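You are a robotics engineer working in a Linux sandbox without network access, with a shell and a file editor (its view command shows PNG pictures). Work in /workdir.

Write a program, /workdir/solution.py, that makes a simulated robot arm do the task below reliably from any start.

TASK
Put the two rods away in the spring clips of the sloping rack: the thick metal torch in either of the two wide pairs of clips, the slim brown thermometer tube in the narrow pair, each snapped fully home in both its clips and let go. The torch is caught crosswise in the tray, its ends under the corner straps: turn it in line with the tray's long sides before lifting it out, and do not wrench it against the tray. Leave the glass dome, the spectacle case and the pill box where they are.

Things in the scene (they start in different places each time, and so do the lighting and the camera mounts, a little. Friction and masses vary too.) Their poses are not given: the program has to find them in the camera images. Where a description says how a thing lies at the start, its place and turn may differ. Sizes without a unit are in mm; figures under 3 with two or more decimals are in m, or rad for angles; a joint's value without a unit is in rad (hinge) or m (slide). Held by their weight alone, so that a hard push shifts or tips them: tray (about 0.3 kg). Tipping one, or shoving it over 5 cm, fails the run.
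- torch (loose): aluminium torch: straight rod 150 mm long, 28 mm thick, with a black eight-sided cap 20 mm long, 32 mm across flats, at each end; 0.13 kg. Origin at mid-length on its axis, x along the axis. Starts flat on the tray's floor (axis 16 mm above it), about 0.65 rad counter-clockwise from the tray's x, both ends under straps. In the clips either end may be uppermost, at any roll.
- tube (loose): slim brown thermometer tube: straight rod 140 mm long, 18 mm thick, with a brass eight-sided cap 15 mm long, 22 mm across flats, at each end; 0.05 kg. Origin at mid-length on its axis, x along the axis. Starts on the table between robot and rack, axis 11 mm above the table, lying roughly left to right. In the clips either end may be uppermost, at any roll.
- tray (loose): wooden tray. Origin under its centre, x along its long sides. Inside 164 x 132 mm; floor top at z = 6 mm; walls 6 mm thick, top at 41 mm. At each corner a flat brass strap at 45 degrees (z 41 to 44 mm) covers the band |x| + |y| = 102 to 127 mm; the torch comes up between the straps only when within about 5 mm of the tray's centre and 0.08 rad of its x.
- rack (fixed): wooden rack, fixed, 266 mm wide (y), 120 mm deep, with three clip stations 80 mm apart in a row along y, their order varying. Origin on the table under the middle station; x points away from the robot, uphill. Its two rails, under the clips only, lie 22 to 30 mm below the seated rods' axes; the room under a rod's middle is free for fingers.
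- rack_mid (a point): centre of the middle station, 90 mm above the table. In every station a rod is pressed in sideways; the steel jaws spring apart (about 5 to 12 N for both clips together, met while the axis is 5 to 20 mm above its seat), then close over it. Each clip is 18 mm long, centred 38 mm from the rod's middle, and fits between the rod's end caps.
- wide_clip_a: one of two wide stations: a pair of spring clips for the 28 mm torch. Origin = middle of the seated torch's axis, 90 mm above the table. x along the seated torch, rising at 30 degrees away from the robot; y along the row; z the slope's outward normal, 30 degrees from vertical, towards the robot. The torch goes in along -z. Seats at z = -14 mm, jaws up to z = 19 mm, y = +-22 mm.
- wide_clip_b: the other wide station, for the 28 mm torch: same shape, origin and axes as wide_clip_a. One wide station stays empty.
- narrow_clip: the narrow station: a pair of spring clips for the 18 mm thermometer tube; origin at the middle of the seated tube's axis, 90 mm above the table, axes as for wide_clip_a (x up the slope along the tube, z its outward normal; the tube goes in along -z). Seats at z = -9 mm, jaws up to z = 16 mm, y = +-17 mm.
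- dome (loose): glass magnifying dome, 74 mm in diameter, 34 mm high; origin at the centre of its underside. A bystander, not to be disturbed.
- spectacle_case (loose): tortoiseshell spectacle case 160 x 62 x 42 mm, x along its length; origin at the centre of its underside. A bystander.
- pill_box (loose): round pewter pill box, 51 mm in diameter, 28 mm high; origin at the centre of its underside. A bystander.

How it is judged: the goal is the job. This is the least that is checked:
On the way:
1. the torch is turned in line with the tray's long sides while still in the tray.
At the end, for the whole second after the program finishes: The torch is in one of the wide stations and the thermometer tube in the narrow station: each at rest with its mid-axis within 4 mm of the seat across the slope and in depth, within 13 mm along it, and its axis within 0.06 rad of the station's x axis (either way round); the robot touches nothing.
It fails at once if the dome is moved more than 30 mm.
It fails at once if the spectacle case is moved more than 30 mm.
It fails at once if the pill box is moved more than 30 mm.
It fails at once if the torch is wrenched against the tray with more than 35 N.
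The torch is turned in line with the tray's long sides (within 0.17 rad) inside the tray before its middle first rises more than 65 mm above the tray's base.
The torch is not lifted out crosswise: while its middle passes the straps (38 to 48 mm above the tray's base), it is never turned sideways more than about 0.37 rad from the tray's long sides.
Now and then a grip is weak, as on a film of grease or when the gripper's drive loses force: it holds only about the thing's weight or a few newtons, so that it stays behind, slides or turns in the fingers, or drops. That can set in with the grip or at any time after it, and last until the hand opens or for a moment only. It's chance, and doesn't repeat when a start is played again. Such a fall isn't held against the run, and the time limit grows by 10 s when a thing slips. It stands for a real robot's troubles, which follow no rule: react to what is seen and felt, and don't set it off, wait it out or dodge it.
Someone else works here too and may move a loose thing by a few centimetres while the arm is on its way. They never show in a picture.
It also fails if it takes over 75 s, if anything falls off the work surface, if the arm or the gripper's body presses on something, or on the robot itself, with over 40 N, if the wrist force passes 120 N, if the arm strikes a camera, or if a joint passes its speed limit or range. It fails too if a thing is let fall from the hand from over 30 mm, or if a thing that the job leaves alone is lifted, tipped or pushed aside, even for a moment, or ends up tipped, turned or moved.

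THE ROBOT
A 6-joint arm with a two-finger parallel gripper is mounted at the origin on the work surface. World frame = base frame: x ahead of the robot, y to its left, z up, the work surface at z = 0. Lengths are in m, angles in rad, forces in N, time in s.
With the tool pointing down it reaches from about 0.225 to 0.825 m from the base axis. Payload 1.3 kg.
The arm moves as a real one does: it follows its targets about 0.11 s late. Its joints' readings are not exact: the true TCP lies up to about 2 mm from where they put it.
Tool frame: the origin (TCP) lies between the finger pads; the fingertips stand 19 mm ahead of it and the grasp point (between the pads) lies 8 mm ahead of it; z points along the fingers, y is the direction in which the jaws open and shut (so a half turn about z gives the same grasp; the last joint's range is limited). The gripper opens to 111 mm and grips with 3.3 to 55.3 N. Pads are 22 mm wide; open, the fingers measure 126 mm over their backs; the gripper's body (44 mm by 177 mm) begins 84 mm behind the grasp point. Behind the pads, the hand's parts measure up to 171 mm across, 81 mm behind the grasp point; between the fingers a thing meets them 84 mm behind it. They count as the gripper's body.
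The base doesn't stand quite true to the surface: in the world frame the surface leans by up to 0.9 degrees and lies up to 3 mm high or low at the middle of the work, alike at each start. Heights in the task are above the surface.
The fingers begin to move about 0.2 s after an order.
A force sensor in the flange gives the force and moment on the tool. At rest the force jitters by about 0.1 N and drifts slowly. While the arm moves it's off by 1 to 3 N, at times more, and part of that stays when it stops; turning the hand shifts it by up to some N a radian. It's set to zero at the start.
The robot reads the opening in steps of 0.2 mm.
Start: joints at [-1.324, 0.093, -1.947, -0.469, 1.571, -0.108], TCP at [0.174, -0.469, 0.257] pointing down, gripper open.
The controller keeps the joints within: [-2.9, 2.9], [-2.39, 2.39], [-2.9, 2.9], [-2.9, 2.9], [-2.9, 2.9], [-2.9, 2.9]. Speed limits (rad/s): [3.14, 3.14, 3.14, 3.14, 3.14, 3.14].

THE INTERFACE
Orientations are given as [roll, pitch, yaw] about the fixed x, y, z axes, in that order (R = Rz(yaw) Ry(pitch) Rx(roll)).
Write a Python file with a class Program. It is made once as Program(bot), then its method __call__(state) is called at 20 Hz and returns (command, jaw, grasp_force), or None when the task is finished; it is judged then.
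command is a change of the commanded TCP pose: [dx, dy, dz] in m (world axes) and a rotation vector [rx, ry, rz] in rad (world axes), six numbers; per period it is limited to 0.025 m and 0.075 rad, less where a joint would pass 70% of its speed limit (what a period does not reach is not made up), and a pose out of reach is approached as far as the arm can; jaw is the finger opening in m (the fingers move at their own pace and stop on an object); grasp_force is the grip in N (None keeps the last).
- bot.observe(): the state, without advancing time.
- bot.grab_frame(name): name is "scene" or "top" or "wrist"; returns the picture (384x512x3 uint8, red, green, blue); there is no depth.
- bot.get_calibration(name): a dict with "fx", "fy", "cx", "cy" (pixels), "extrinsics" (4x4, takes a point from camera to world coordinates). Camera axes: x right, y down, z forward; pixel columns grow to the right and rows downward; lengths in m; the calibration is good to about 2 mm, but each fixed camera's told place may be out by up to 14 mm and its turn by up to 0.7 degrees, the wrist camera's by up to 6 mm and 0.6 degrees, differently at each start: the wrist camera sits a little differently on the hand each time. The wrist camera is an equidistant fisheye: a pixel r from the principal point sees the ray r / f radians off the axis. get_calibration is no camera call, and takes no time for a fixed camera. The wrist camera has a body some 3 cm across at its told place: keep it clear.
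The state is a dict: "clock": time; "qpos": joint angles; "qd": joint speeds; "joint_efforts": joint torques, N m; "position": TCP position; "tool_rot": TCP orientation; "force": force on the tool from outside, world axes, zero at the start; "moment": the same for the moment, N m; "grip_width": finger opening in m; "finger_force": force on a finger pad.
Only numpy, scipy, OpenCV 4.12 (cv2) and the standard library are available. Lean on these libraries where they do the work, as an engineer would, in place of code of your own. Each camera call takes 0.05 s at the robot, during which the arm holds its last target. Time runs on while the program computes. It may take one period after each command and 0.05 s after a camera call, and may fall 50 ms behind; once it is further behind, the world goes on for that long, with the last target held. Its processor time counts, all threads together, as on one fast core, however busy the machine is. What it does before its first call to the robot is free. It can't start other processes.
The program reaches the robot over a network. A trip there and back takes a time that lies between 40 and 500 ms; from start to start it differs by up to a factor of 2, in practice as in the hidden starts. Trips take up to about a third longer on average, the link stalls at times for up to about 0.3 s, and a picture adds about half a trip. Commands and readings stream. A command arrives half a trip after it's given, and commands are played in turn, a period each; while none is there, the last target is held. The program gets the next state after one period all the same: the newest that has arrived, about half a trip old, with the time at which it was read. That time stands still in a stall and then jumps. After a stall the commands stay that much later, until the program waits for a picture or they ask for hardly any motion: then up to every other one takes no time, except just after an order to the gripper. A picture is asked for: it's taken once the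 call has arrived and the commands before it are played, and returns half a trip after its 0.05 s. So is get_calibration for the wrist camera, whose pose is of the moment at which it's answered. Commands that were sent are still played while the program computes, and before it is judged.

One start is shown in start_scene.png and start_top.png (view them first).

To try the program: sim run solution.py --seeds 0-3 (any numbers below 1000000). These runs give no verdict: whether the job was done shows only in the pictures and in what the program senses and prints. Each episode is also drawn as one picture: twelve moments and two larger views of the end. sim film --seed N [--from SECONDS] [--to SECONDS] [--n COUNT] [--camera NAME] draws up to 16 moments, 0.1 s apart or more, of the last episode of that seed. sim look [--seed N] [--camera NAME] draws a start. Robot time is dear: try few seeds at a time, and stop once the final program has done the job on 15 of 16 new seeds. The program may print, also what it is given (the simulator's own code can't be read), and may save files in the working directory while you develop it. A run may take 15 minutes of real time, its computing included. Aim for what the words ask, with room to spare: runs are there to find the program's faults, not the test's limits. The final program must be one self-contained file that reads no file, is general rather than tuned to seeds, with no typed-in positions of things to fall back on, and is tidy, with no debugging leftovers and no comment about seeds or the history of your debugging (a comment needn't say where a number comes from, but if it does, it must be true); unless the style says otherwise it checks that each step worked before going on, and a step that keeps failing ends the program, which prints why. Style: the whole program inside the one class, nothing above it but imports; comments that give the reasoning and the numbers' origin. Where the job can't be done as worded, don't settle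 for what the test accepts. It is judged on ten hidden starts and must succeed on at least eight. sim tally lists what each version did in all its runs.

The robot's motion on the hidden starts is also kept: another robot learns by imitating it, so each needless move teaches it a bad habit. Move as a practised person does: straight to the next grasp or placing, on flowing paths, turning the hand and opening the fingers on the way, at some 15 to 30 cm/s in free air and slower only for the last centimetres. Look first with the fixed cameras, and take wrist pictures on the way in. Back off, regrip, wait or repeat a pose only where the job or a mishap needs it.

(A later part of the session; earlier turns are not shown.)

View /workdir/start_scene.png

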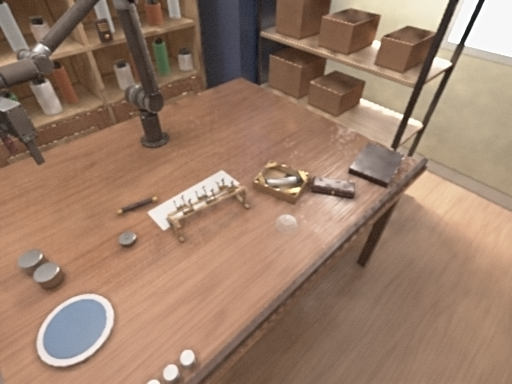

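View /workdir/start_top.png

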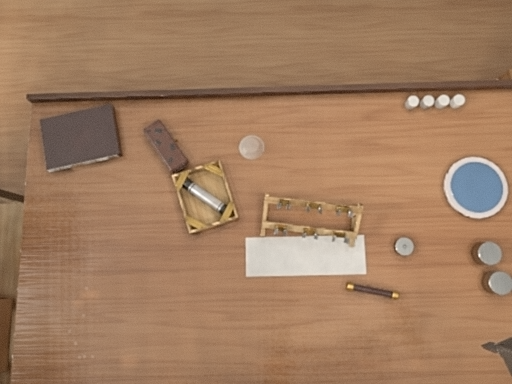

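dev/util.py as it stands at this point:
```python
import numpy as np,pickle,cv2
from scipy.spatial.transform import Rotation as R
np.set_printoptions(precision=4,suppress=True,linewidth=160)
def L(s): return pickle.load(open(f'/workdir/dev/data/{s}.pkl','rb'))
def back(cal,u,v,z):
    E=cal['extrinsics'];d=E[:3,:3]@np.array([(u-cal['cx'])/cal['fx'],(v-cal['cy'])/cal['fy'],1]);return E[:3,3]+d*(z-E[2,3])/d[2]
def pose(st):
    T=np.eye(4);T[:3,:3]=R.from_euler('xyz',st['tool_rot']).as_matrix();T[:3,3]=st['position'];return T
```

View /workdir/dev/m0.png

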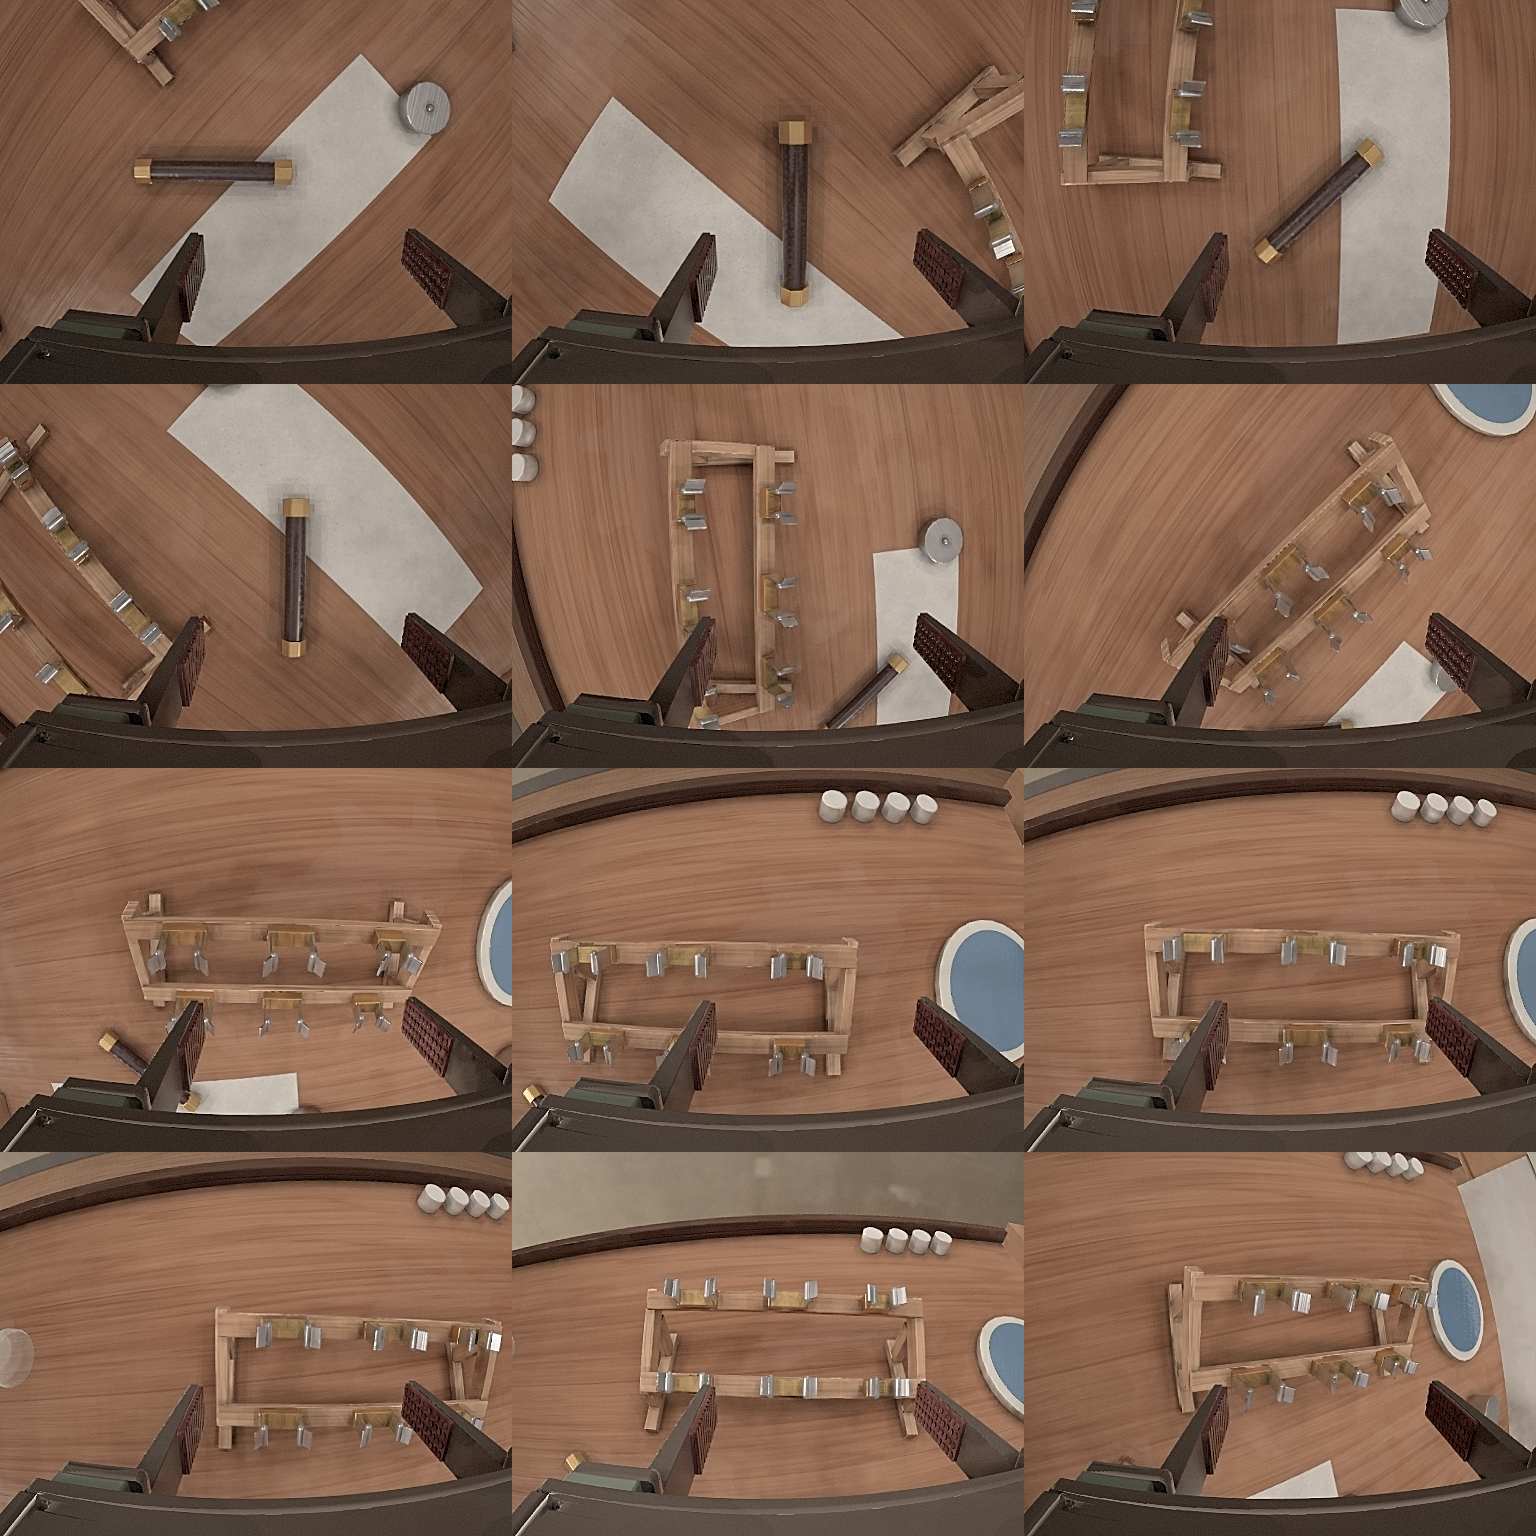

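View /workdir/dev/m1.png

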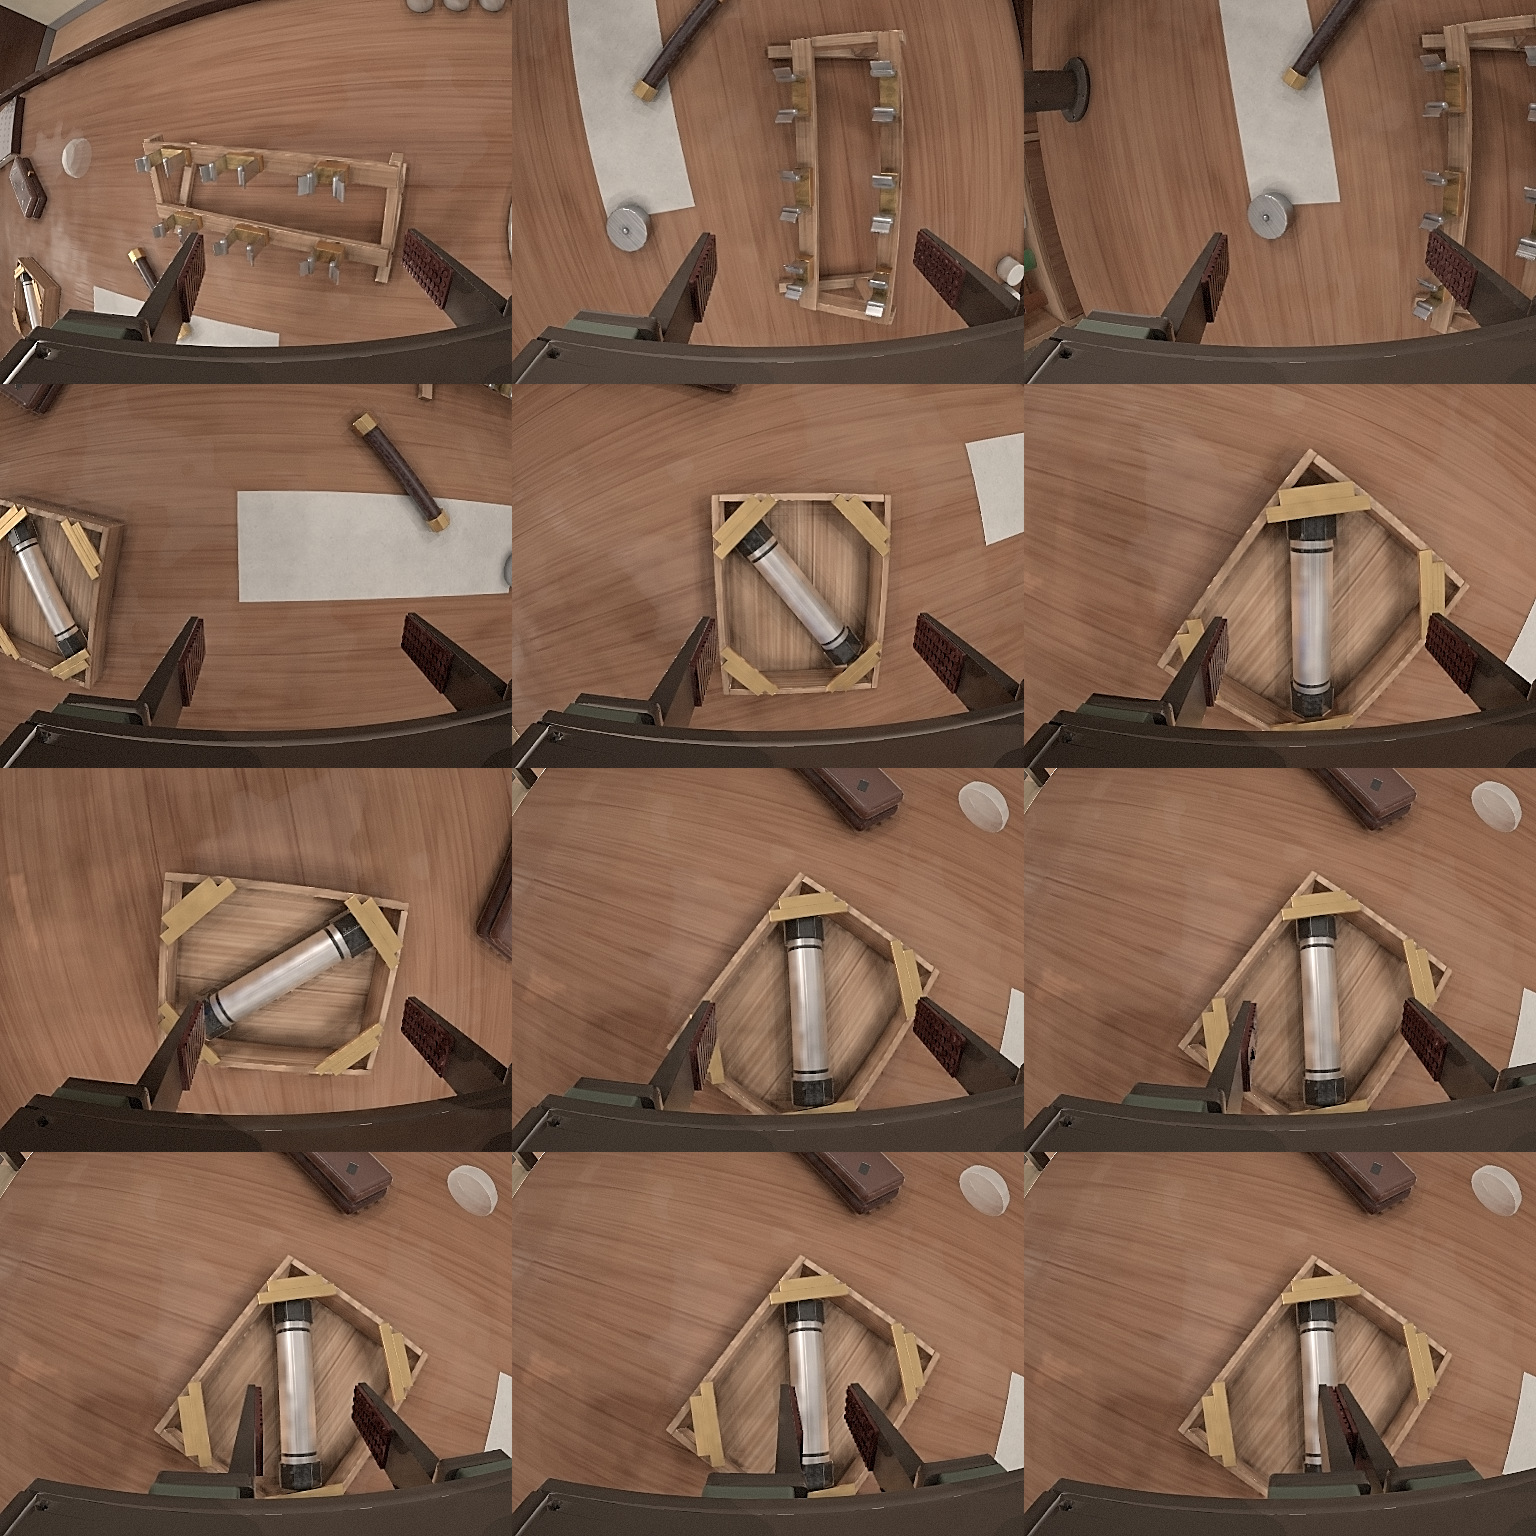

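```bash
cd /workdir/dev; cat >> util.py <<'E'
WC=L('s0')['wrist'][1]
def fproj(Pc):
    r=np.hypot(Pc[...,0],Pc[...,1]);th=np.arctan2(r,Pc[...,2]);k=WC['fx']*th/np.maximum(r,1e-9)
    return np.stack([WC['cx']+k*Pc[...,0],WC['cy']+k*Pc[...,1]],-1)
def fray(uv):
    d=(np.asarray(uv,float)-[WC['cx'],WC['cy']])/WC['fx'];th=np.linalg.norm(d,axis=-1,keepdims=True)
    return np.concatenate([d*np.sinc(th/np.pi),np.cos(th)],-1)
def proj(E,P): return fproj((P-E[:3,3])@E[:3,:3])
def se3(v):
    T=np.eye(4);T[:3,:3]=R.from_rotvec(v[3:6]).as_matrix();T[:3,3]=v[:3];return T
E
cat > ba.py <<'E'
from util import *
from scipy.optimize import least_squares
d=L('ex1');pics=d['pics'][:21]
E0=np.array([[-0.93641803,-0.33907036,-0.09029154,0.22264857],[-0.35083796,0.90048347,0.25698686,-0.5277737],[-0.00583059,0.27232483,-0.96218771,0.39447157],[0,0,0,1]])
T=pose({'position':np.array([ 0.17641516, -0.46612761,  0.24999632]), 'tool_rot':np.array([-3.13348379,  0.02147027, -1.21170197])})
X0=np.linalg.inv(T)@E0; print(X0, R.from_matrix(X0[:3,:3]).as_rotvec())
hand=(np.max([p[0].max(2) for p in pics],0)<0).astype(np.uint8)
med=np.median([p[0][...,0] for p in pics],0); hand=cv2.dilate((med<100).astype(np.uint8),np.ones((15,15)))
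res=.001;xs=np.arange(.1,.85,res);ys=np.arange(-.75,.6,res)
G=np.stack(list(np.meshgrid(xs,ys,indexing='ij'))+[np.zeros((len(xs),len(ys)))],-1)
rect=[];uvs=[]
for im,st,_ in pics:
    E=pose(st)@X0;uv=proj(E,G).astype(np.float32)
    g=cv2.cvtColor(im,cv2.COLOR_RGB2GRAY).astype(np.float32)
    r=cv2.remap(g,uv[...,0],uv[...,1],cv2.INTER_LINEAR);m=cv2.remap(1-hand,uv[...,0],uv[...,1],cv2.INTER_NEAREST)
    m&=(np.linalg.norm(G-E[:3,3],axis=-1)<.48)
    r=cv2.GaussianBlur(r,(0,0),1)-cv2.GaussianBlur(r,(0,0),5)
    rect.append((r,cv2.erode(m,np.ones((61,61)))));uvs.append(uv)
M=[]
for i in range(len(pics)):
  pts=cv2.goodFeaturesToTrack(rect[i][0],250,.001,18,mask=rect[i][1],blockSize=15)[:,0].astype(int)
  for j in range(i+1,len(pics)):
    for u,v in pts:
        if not rect[j][1][v,u] or min(u,v)<40 or u>len(ys)-41 or v>len(xs)-41: continue
        c=cv2.matchTemplate(rect[j][0][v-38:v+39,u-38:u+39],rect[i][0][v-20:v+21,u-20:u+21],cv2.TM_CCOEFF_NORMED)
        _,mx,_,(a,b)=cv2.minMaxLoc(c)
        if mx<.7 or min(a,b)<4 or max(a,b)>32: continue
        if min(mx-c[b+y,a+x] for x,y in((4,0),(-4,0),(0,4),(0,-4),(3,3),(-3,3),(3,-3),(-3,-3),(4,2),(4,-2),(-4,2),(-4,-2),(4,1),(4,-1),(-4,1),(-4,-1)))<.03: continue
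        da=.5*(c[b,a-1]-c[b,a+1])/(c[b,a-1]-2*mx+c[b,a+1]);db=.5*(c[b-1,a]-c[b+1,a])/(c[b-1,a]-2*mx+c[b+1,a])
        P=G[v,u]+np.array([b+db-18,a+da-18,0])*res
        M.append((i,j,*uvs[i][v,u],*proj(pose(pics[j][1])@X0,P)))
M=np.array(M);print(len(M));I=M[:,0].astype(int);J=M[:,1].astype(int)
Ts=np.array([pose(p[1]) for p in pics])
def hit(E,uv,pl):
    dd=np.einsum('nij,nj->ni',E[:,:3,:3],fray(uv));o=E[:,:3,3];n=np.array([-pl[1],-pl[2],1]);c=pl[0]-pl[1]*.5
    return o+dd*((c-o@n)/(dd@n))[:,None]
def f(v):
    E=Ts@(X0@se3(v));return (hit(E[I],M[:,2:4],v[6:9])-hit(E[J],M[:,4:6],v[6:9]))[:,:2].ravel()*1e3
v=np.zeros(9)
for sc in (3,1,.5):
    v=least_squares(f,v,loss='cauchy',f_scale=sc,x_scale=.01).x;r=np.linalg.norm(f(v).reshape(-1,2),axis=1);print(v*1e3,np.percentile(r,[25,50,75]))
pickle.dump(dict(X0=X0,X=X0@se3(v),pl=v[6:]),open('data/he.pkl','wb'))
for i in range(21): print(i,((I==i)|(J==i)).sum(),np.median(r[(I==i)|(J==i)]).round(2),end=' | ')
E
python3 ba.py
```

```text
[[-0.0005 -0.9678 -0.2516  0.0708]
 [ 1.     -0.0011  0.0021 -0.0228]
 [-0.0023 -0.2516  0.9678 -0.1458]
 [ 0.      0.      0.      1.    ]] [-0.2014 -0.198   1.5623]
1154
[-5.1985 -2.1877  0.1414  5.5186  9.815  -0.5106  3.8908  5.9301 11.8537] [0.6454 1.4196 3.7679]
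[-4.8782 -2.1302  0.2961  5.7926  9.0186 -0.4672  3.3035  1.6646 12.6526] [0.5942 1.39   3.7762]
[-4.7691 -2.0814  0.3759  5.9143  8.8042 -0.4773  3.1008 -0.0301 13.3035] [0.5655 1.4295 3.8259]
0 9 1.35 | 1 239 0.98 | 2 98 1.4 | 3 217 1.01 | 4 177 0.78 | 5 167 2.04 | 6 61 0.76 | 7 86 1.47 | 8 69 7.56 | 9 46 3.29 | 10 32 10.99 | 11 47 2.56 | 12 61 2.03 | 13 51 4.95 | 14 225 1.19 | 15 224 0.92 | 16 181 0.68 | 17 91 1.43 | 18 67 1.77 | 19 65 4.06 | 20 95 2.48 |
```

```bash
cd /workdir/dev; python3 - <<'E'
from util import *
d=L('ex1')['pics']
def ch(im):
    l=np.log(cv2.GaussianBlur(im.astype(np.float32),(0,0),.7)+8)
    Y=2*l[...,1]-l[...,0]-l[...,2];S=l[...,0]-l[...,2]
    g=lambda a:cv2.cvtColor(np.clip(a*255,0,255).astype(np.uint8),cv2.COLOR_GRAY2BGR)
    return np.hstack([im[...,::-1],g((Y+.2)/.7),g(S)])
cv2.imwrite('m.png',np.vstack([ch(L('s5')['top'][0]),ch(L('s7')['top'][0]),ch(d[9][0]),ch(d[18][0])]))
z=lambda i,x,y:cv2.resize(d[i][0][y:y+180,x:x+340,::-1],None,fx=3,fy=3,interpolation=cv2.INTER_CUBIC)
cv2.imwrite('m2.png',np.vstack([np.hstack([z(9,110,140),z(7,110,110)]),np.hstack([z(12,130,100),z(13,110,120)]),np.hstack([z(11,100,115),z(2,172,55)])]))
E
```

View /workdir/dev/m.png

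View /workdir/dev/m2.png

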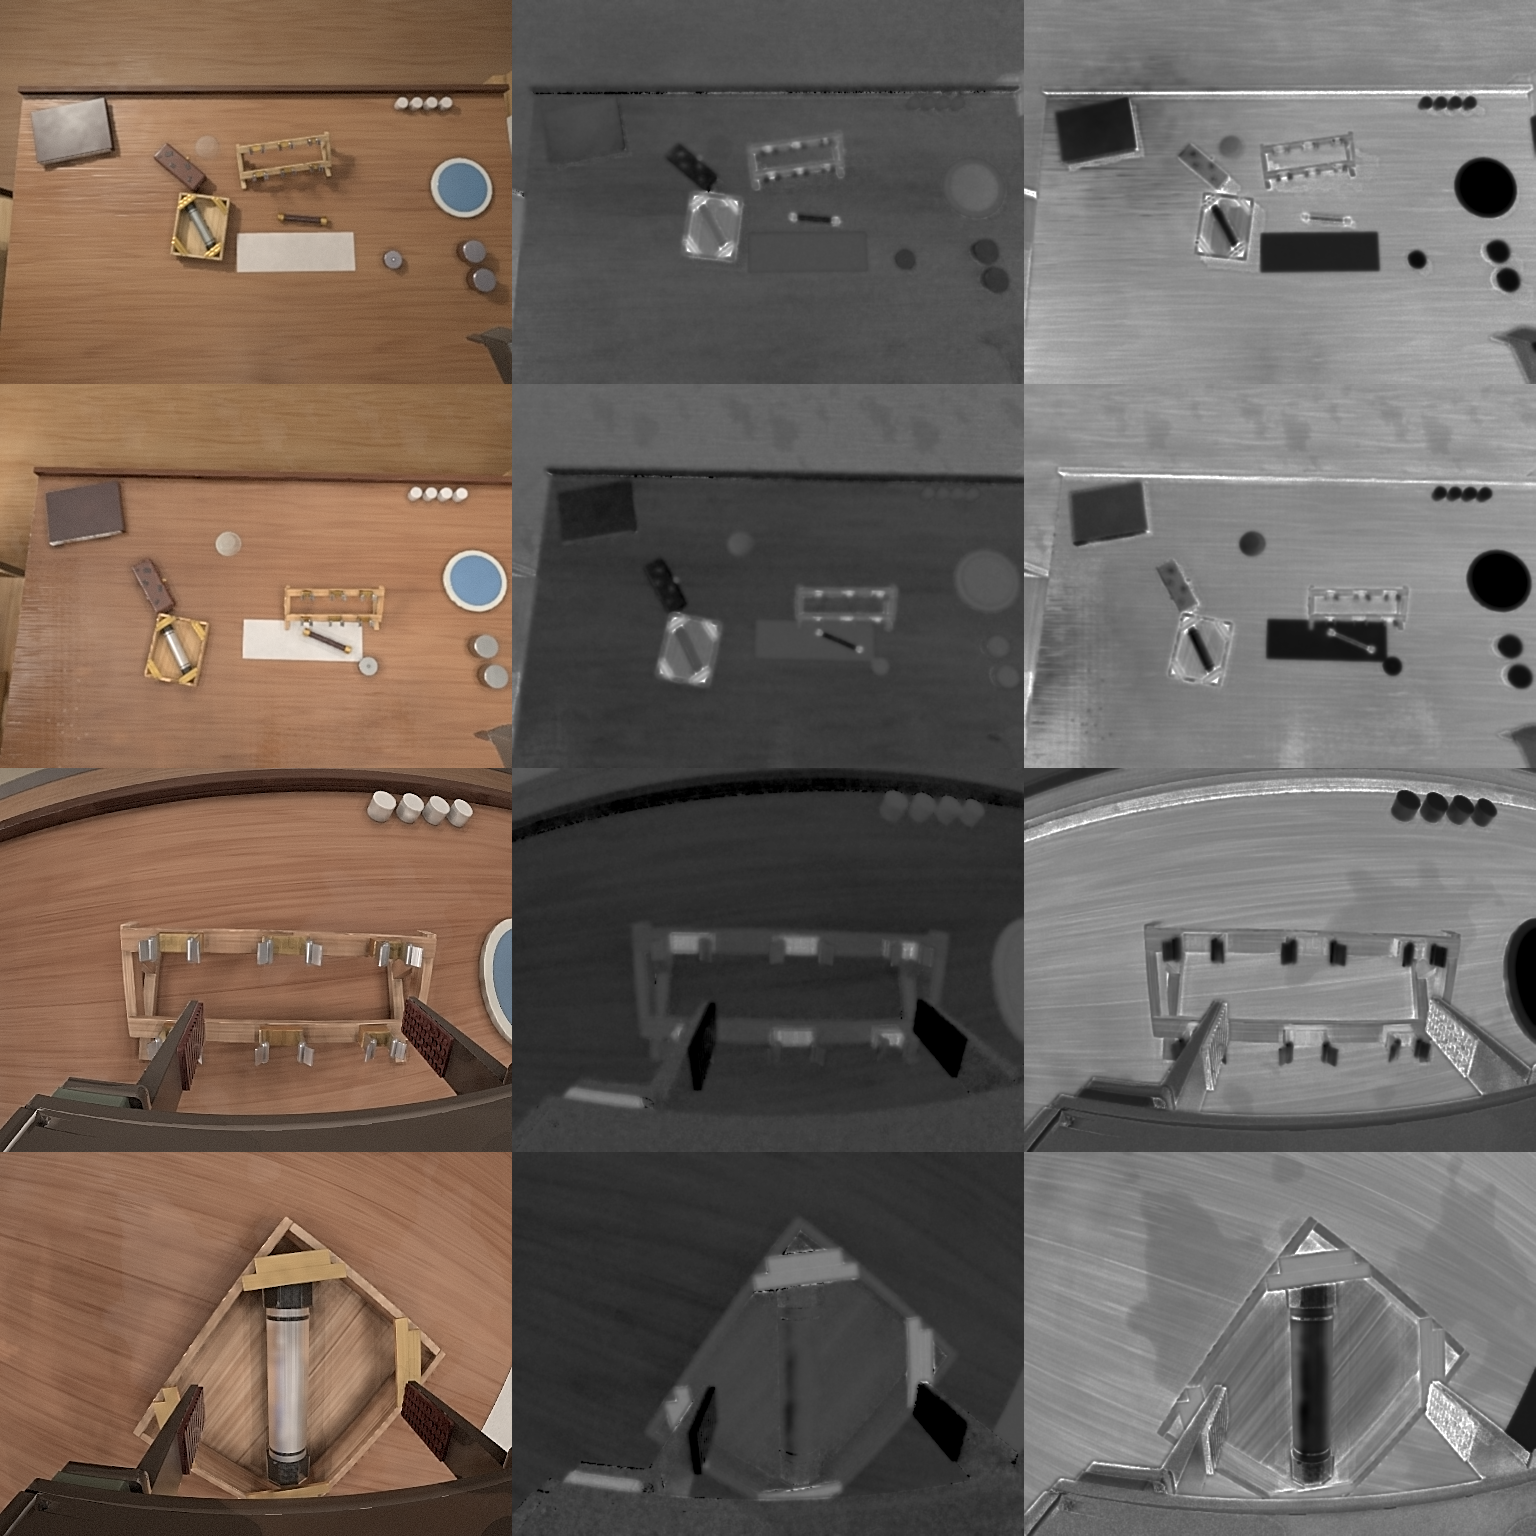

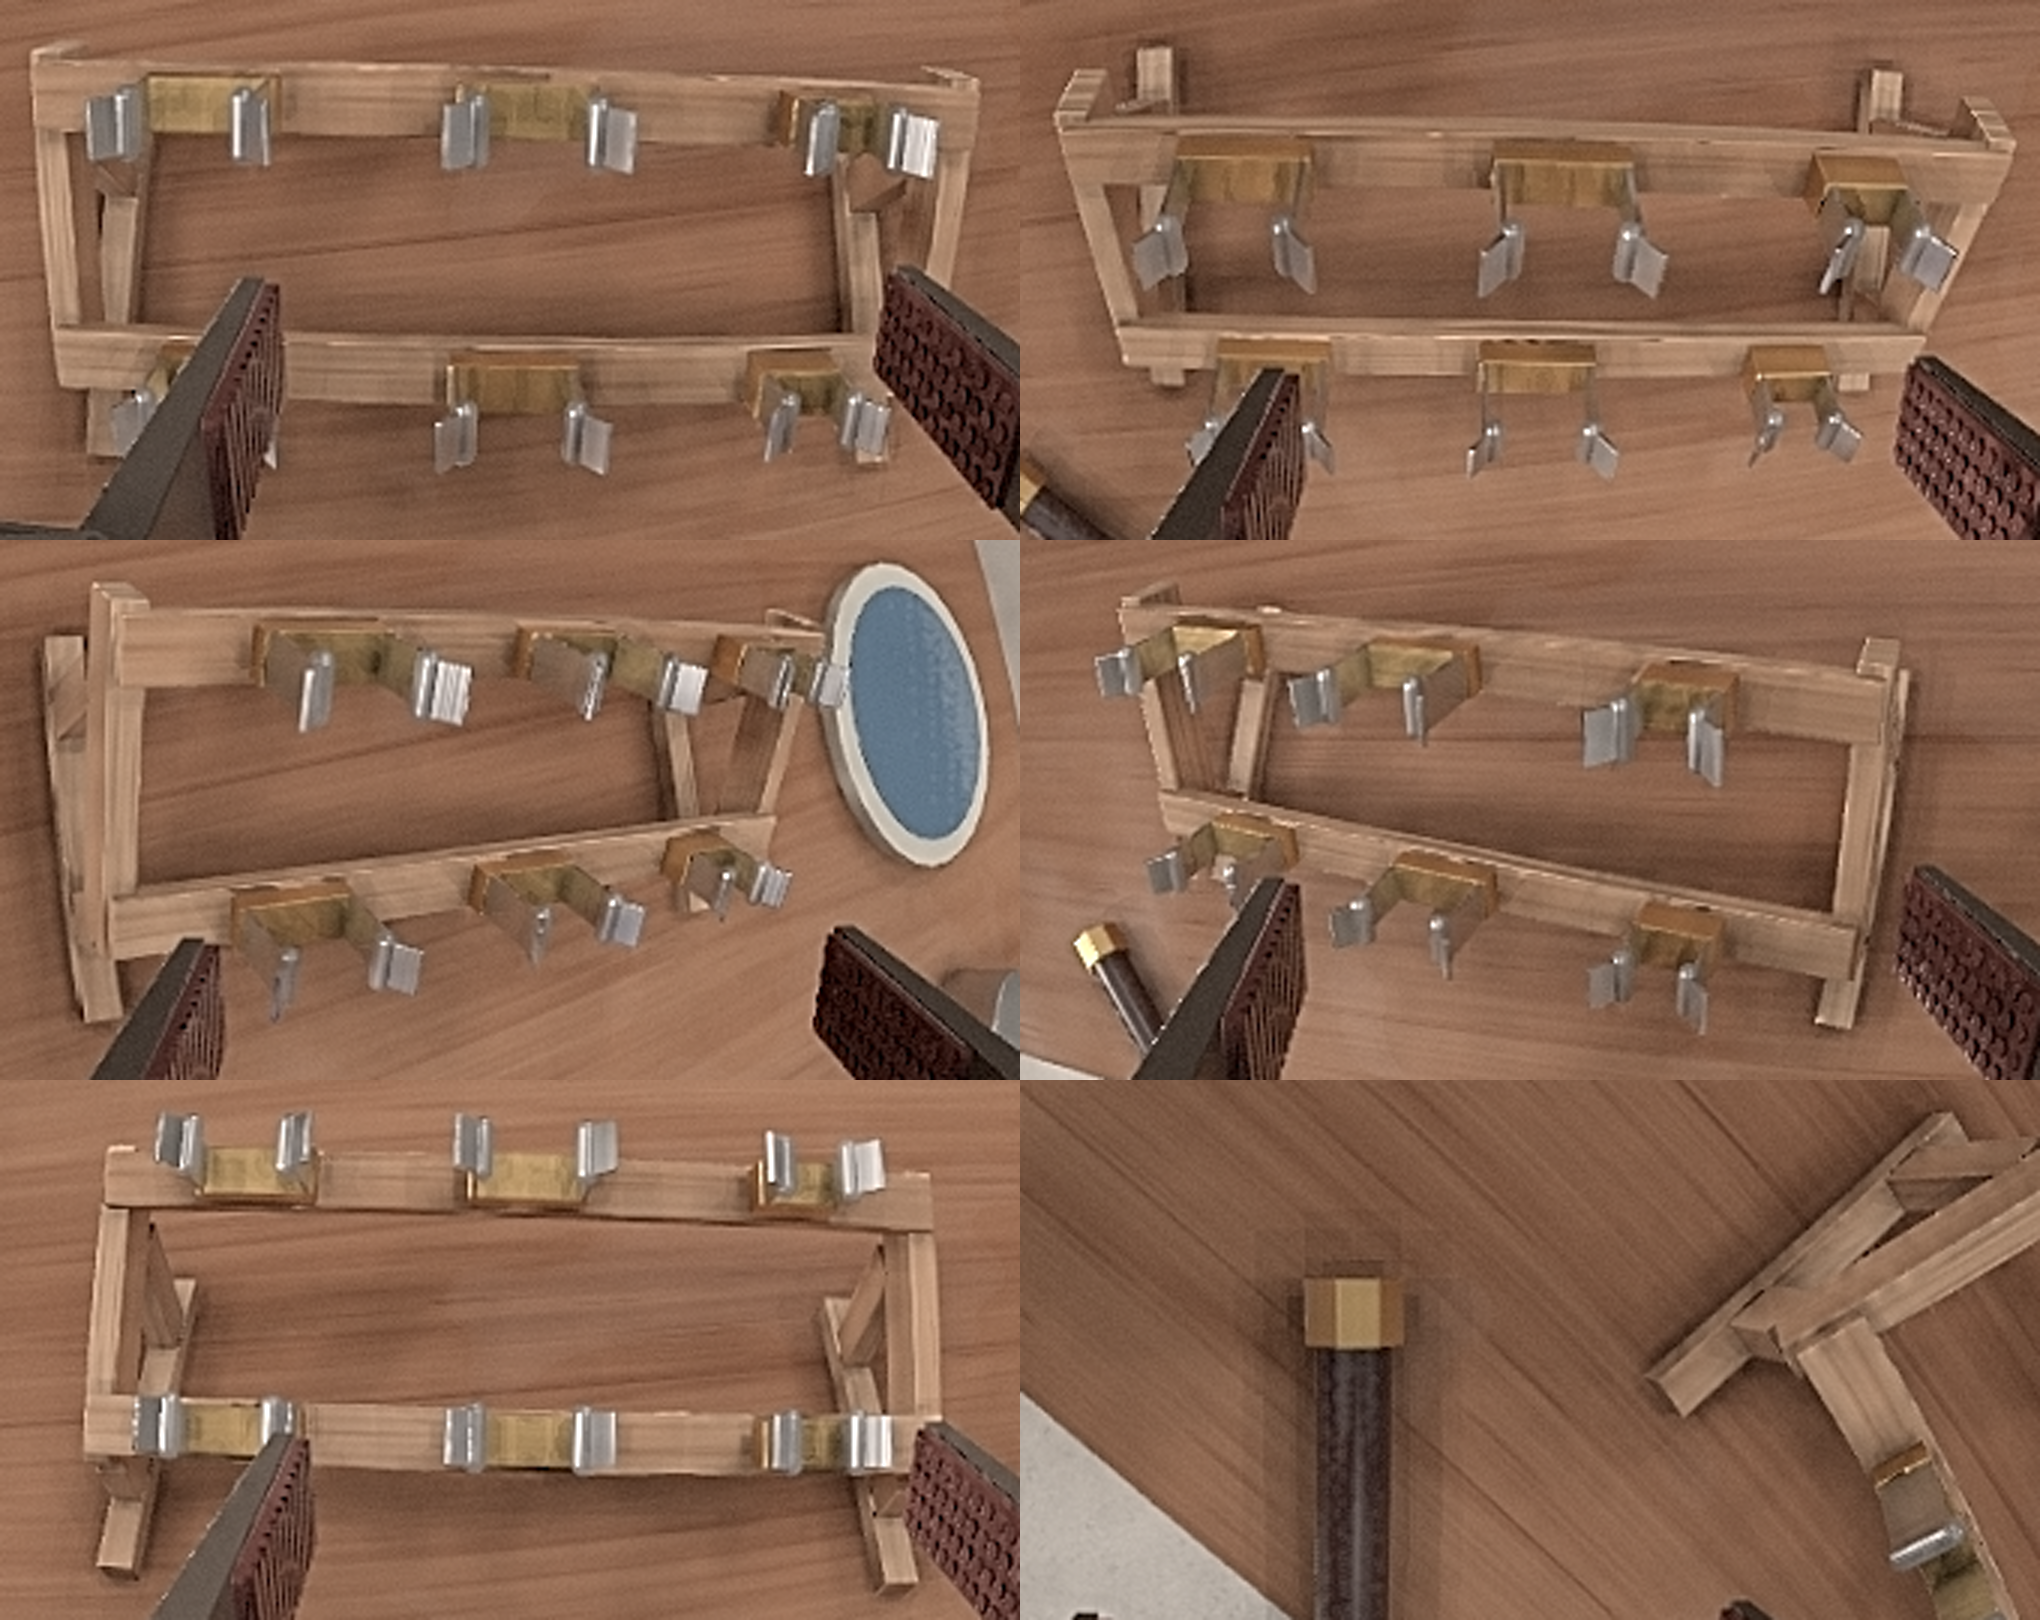

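```bash
cd /workdir/dev; python3 - <<'E'
from util import *
d=L('ex1')['pics']
def z(im,x0=100,x1=512,y0=220,y1=360,k=4):
    a=(255*(im[y0:y1,x0:x1,::-1]/255.)**.6).astype(np.uint8)
    a=cv2.resize(a,None,fx=k,fy=k,interpolation=cv2.INTER_CUBIC)
    for x in range(x0,x1,20): cv2.line(a,(int((x-x0+.5)*k),0),(int((x-x0+.5)*k),8),(255,255,255)); cv2.putText(a,str(x),(int((x-x0)*k)-10,22),0,.4,(255,255,255))
    for y in range(y0,y1,20): cv2.line(a,(0,int((y-y0+.5)*k)),(8,int((y-y0+.5)*k)),(255,255,255)); cv2.putText(a,str(y),(10,int((y-y0)*k)+5),0,.4,(255,255,255))
    return a
med=np.median([p[0] for p in d[:21]],0).astype(np.uint8)
cv2.imwrite('m.png',np.vstack([z(med),z(d[22][0]),z(d[24][0])]))
E
```

View /workdir/dev/m.png

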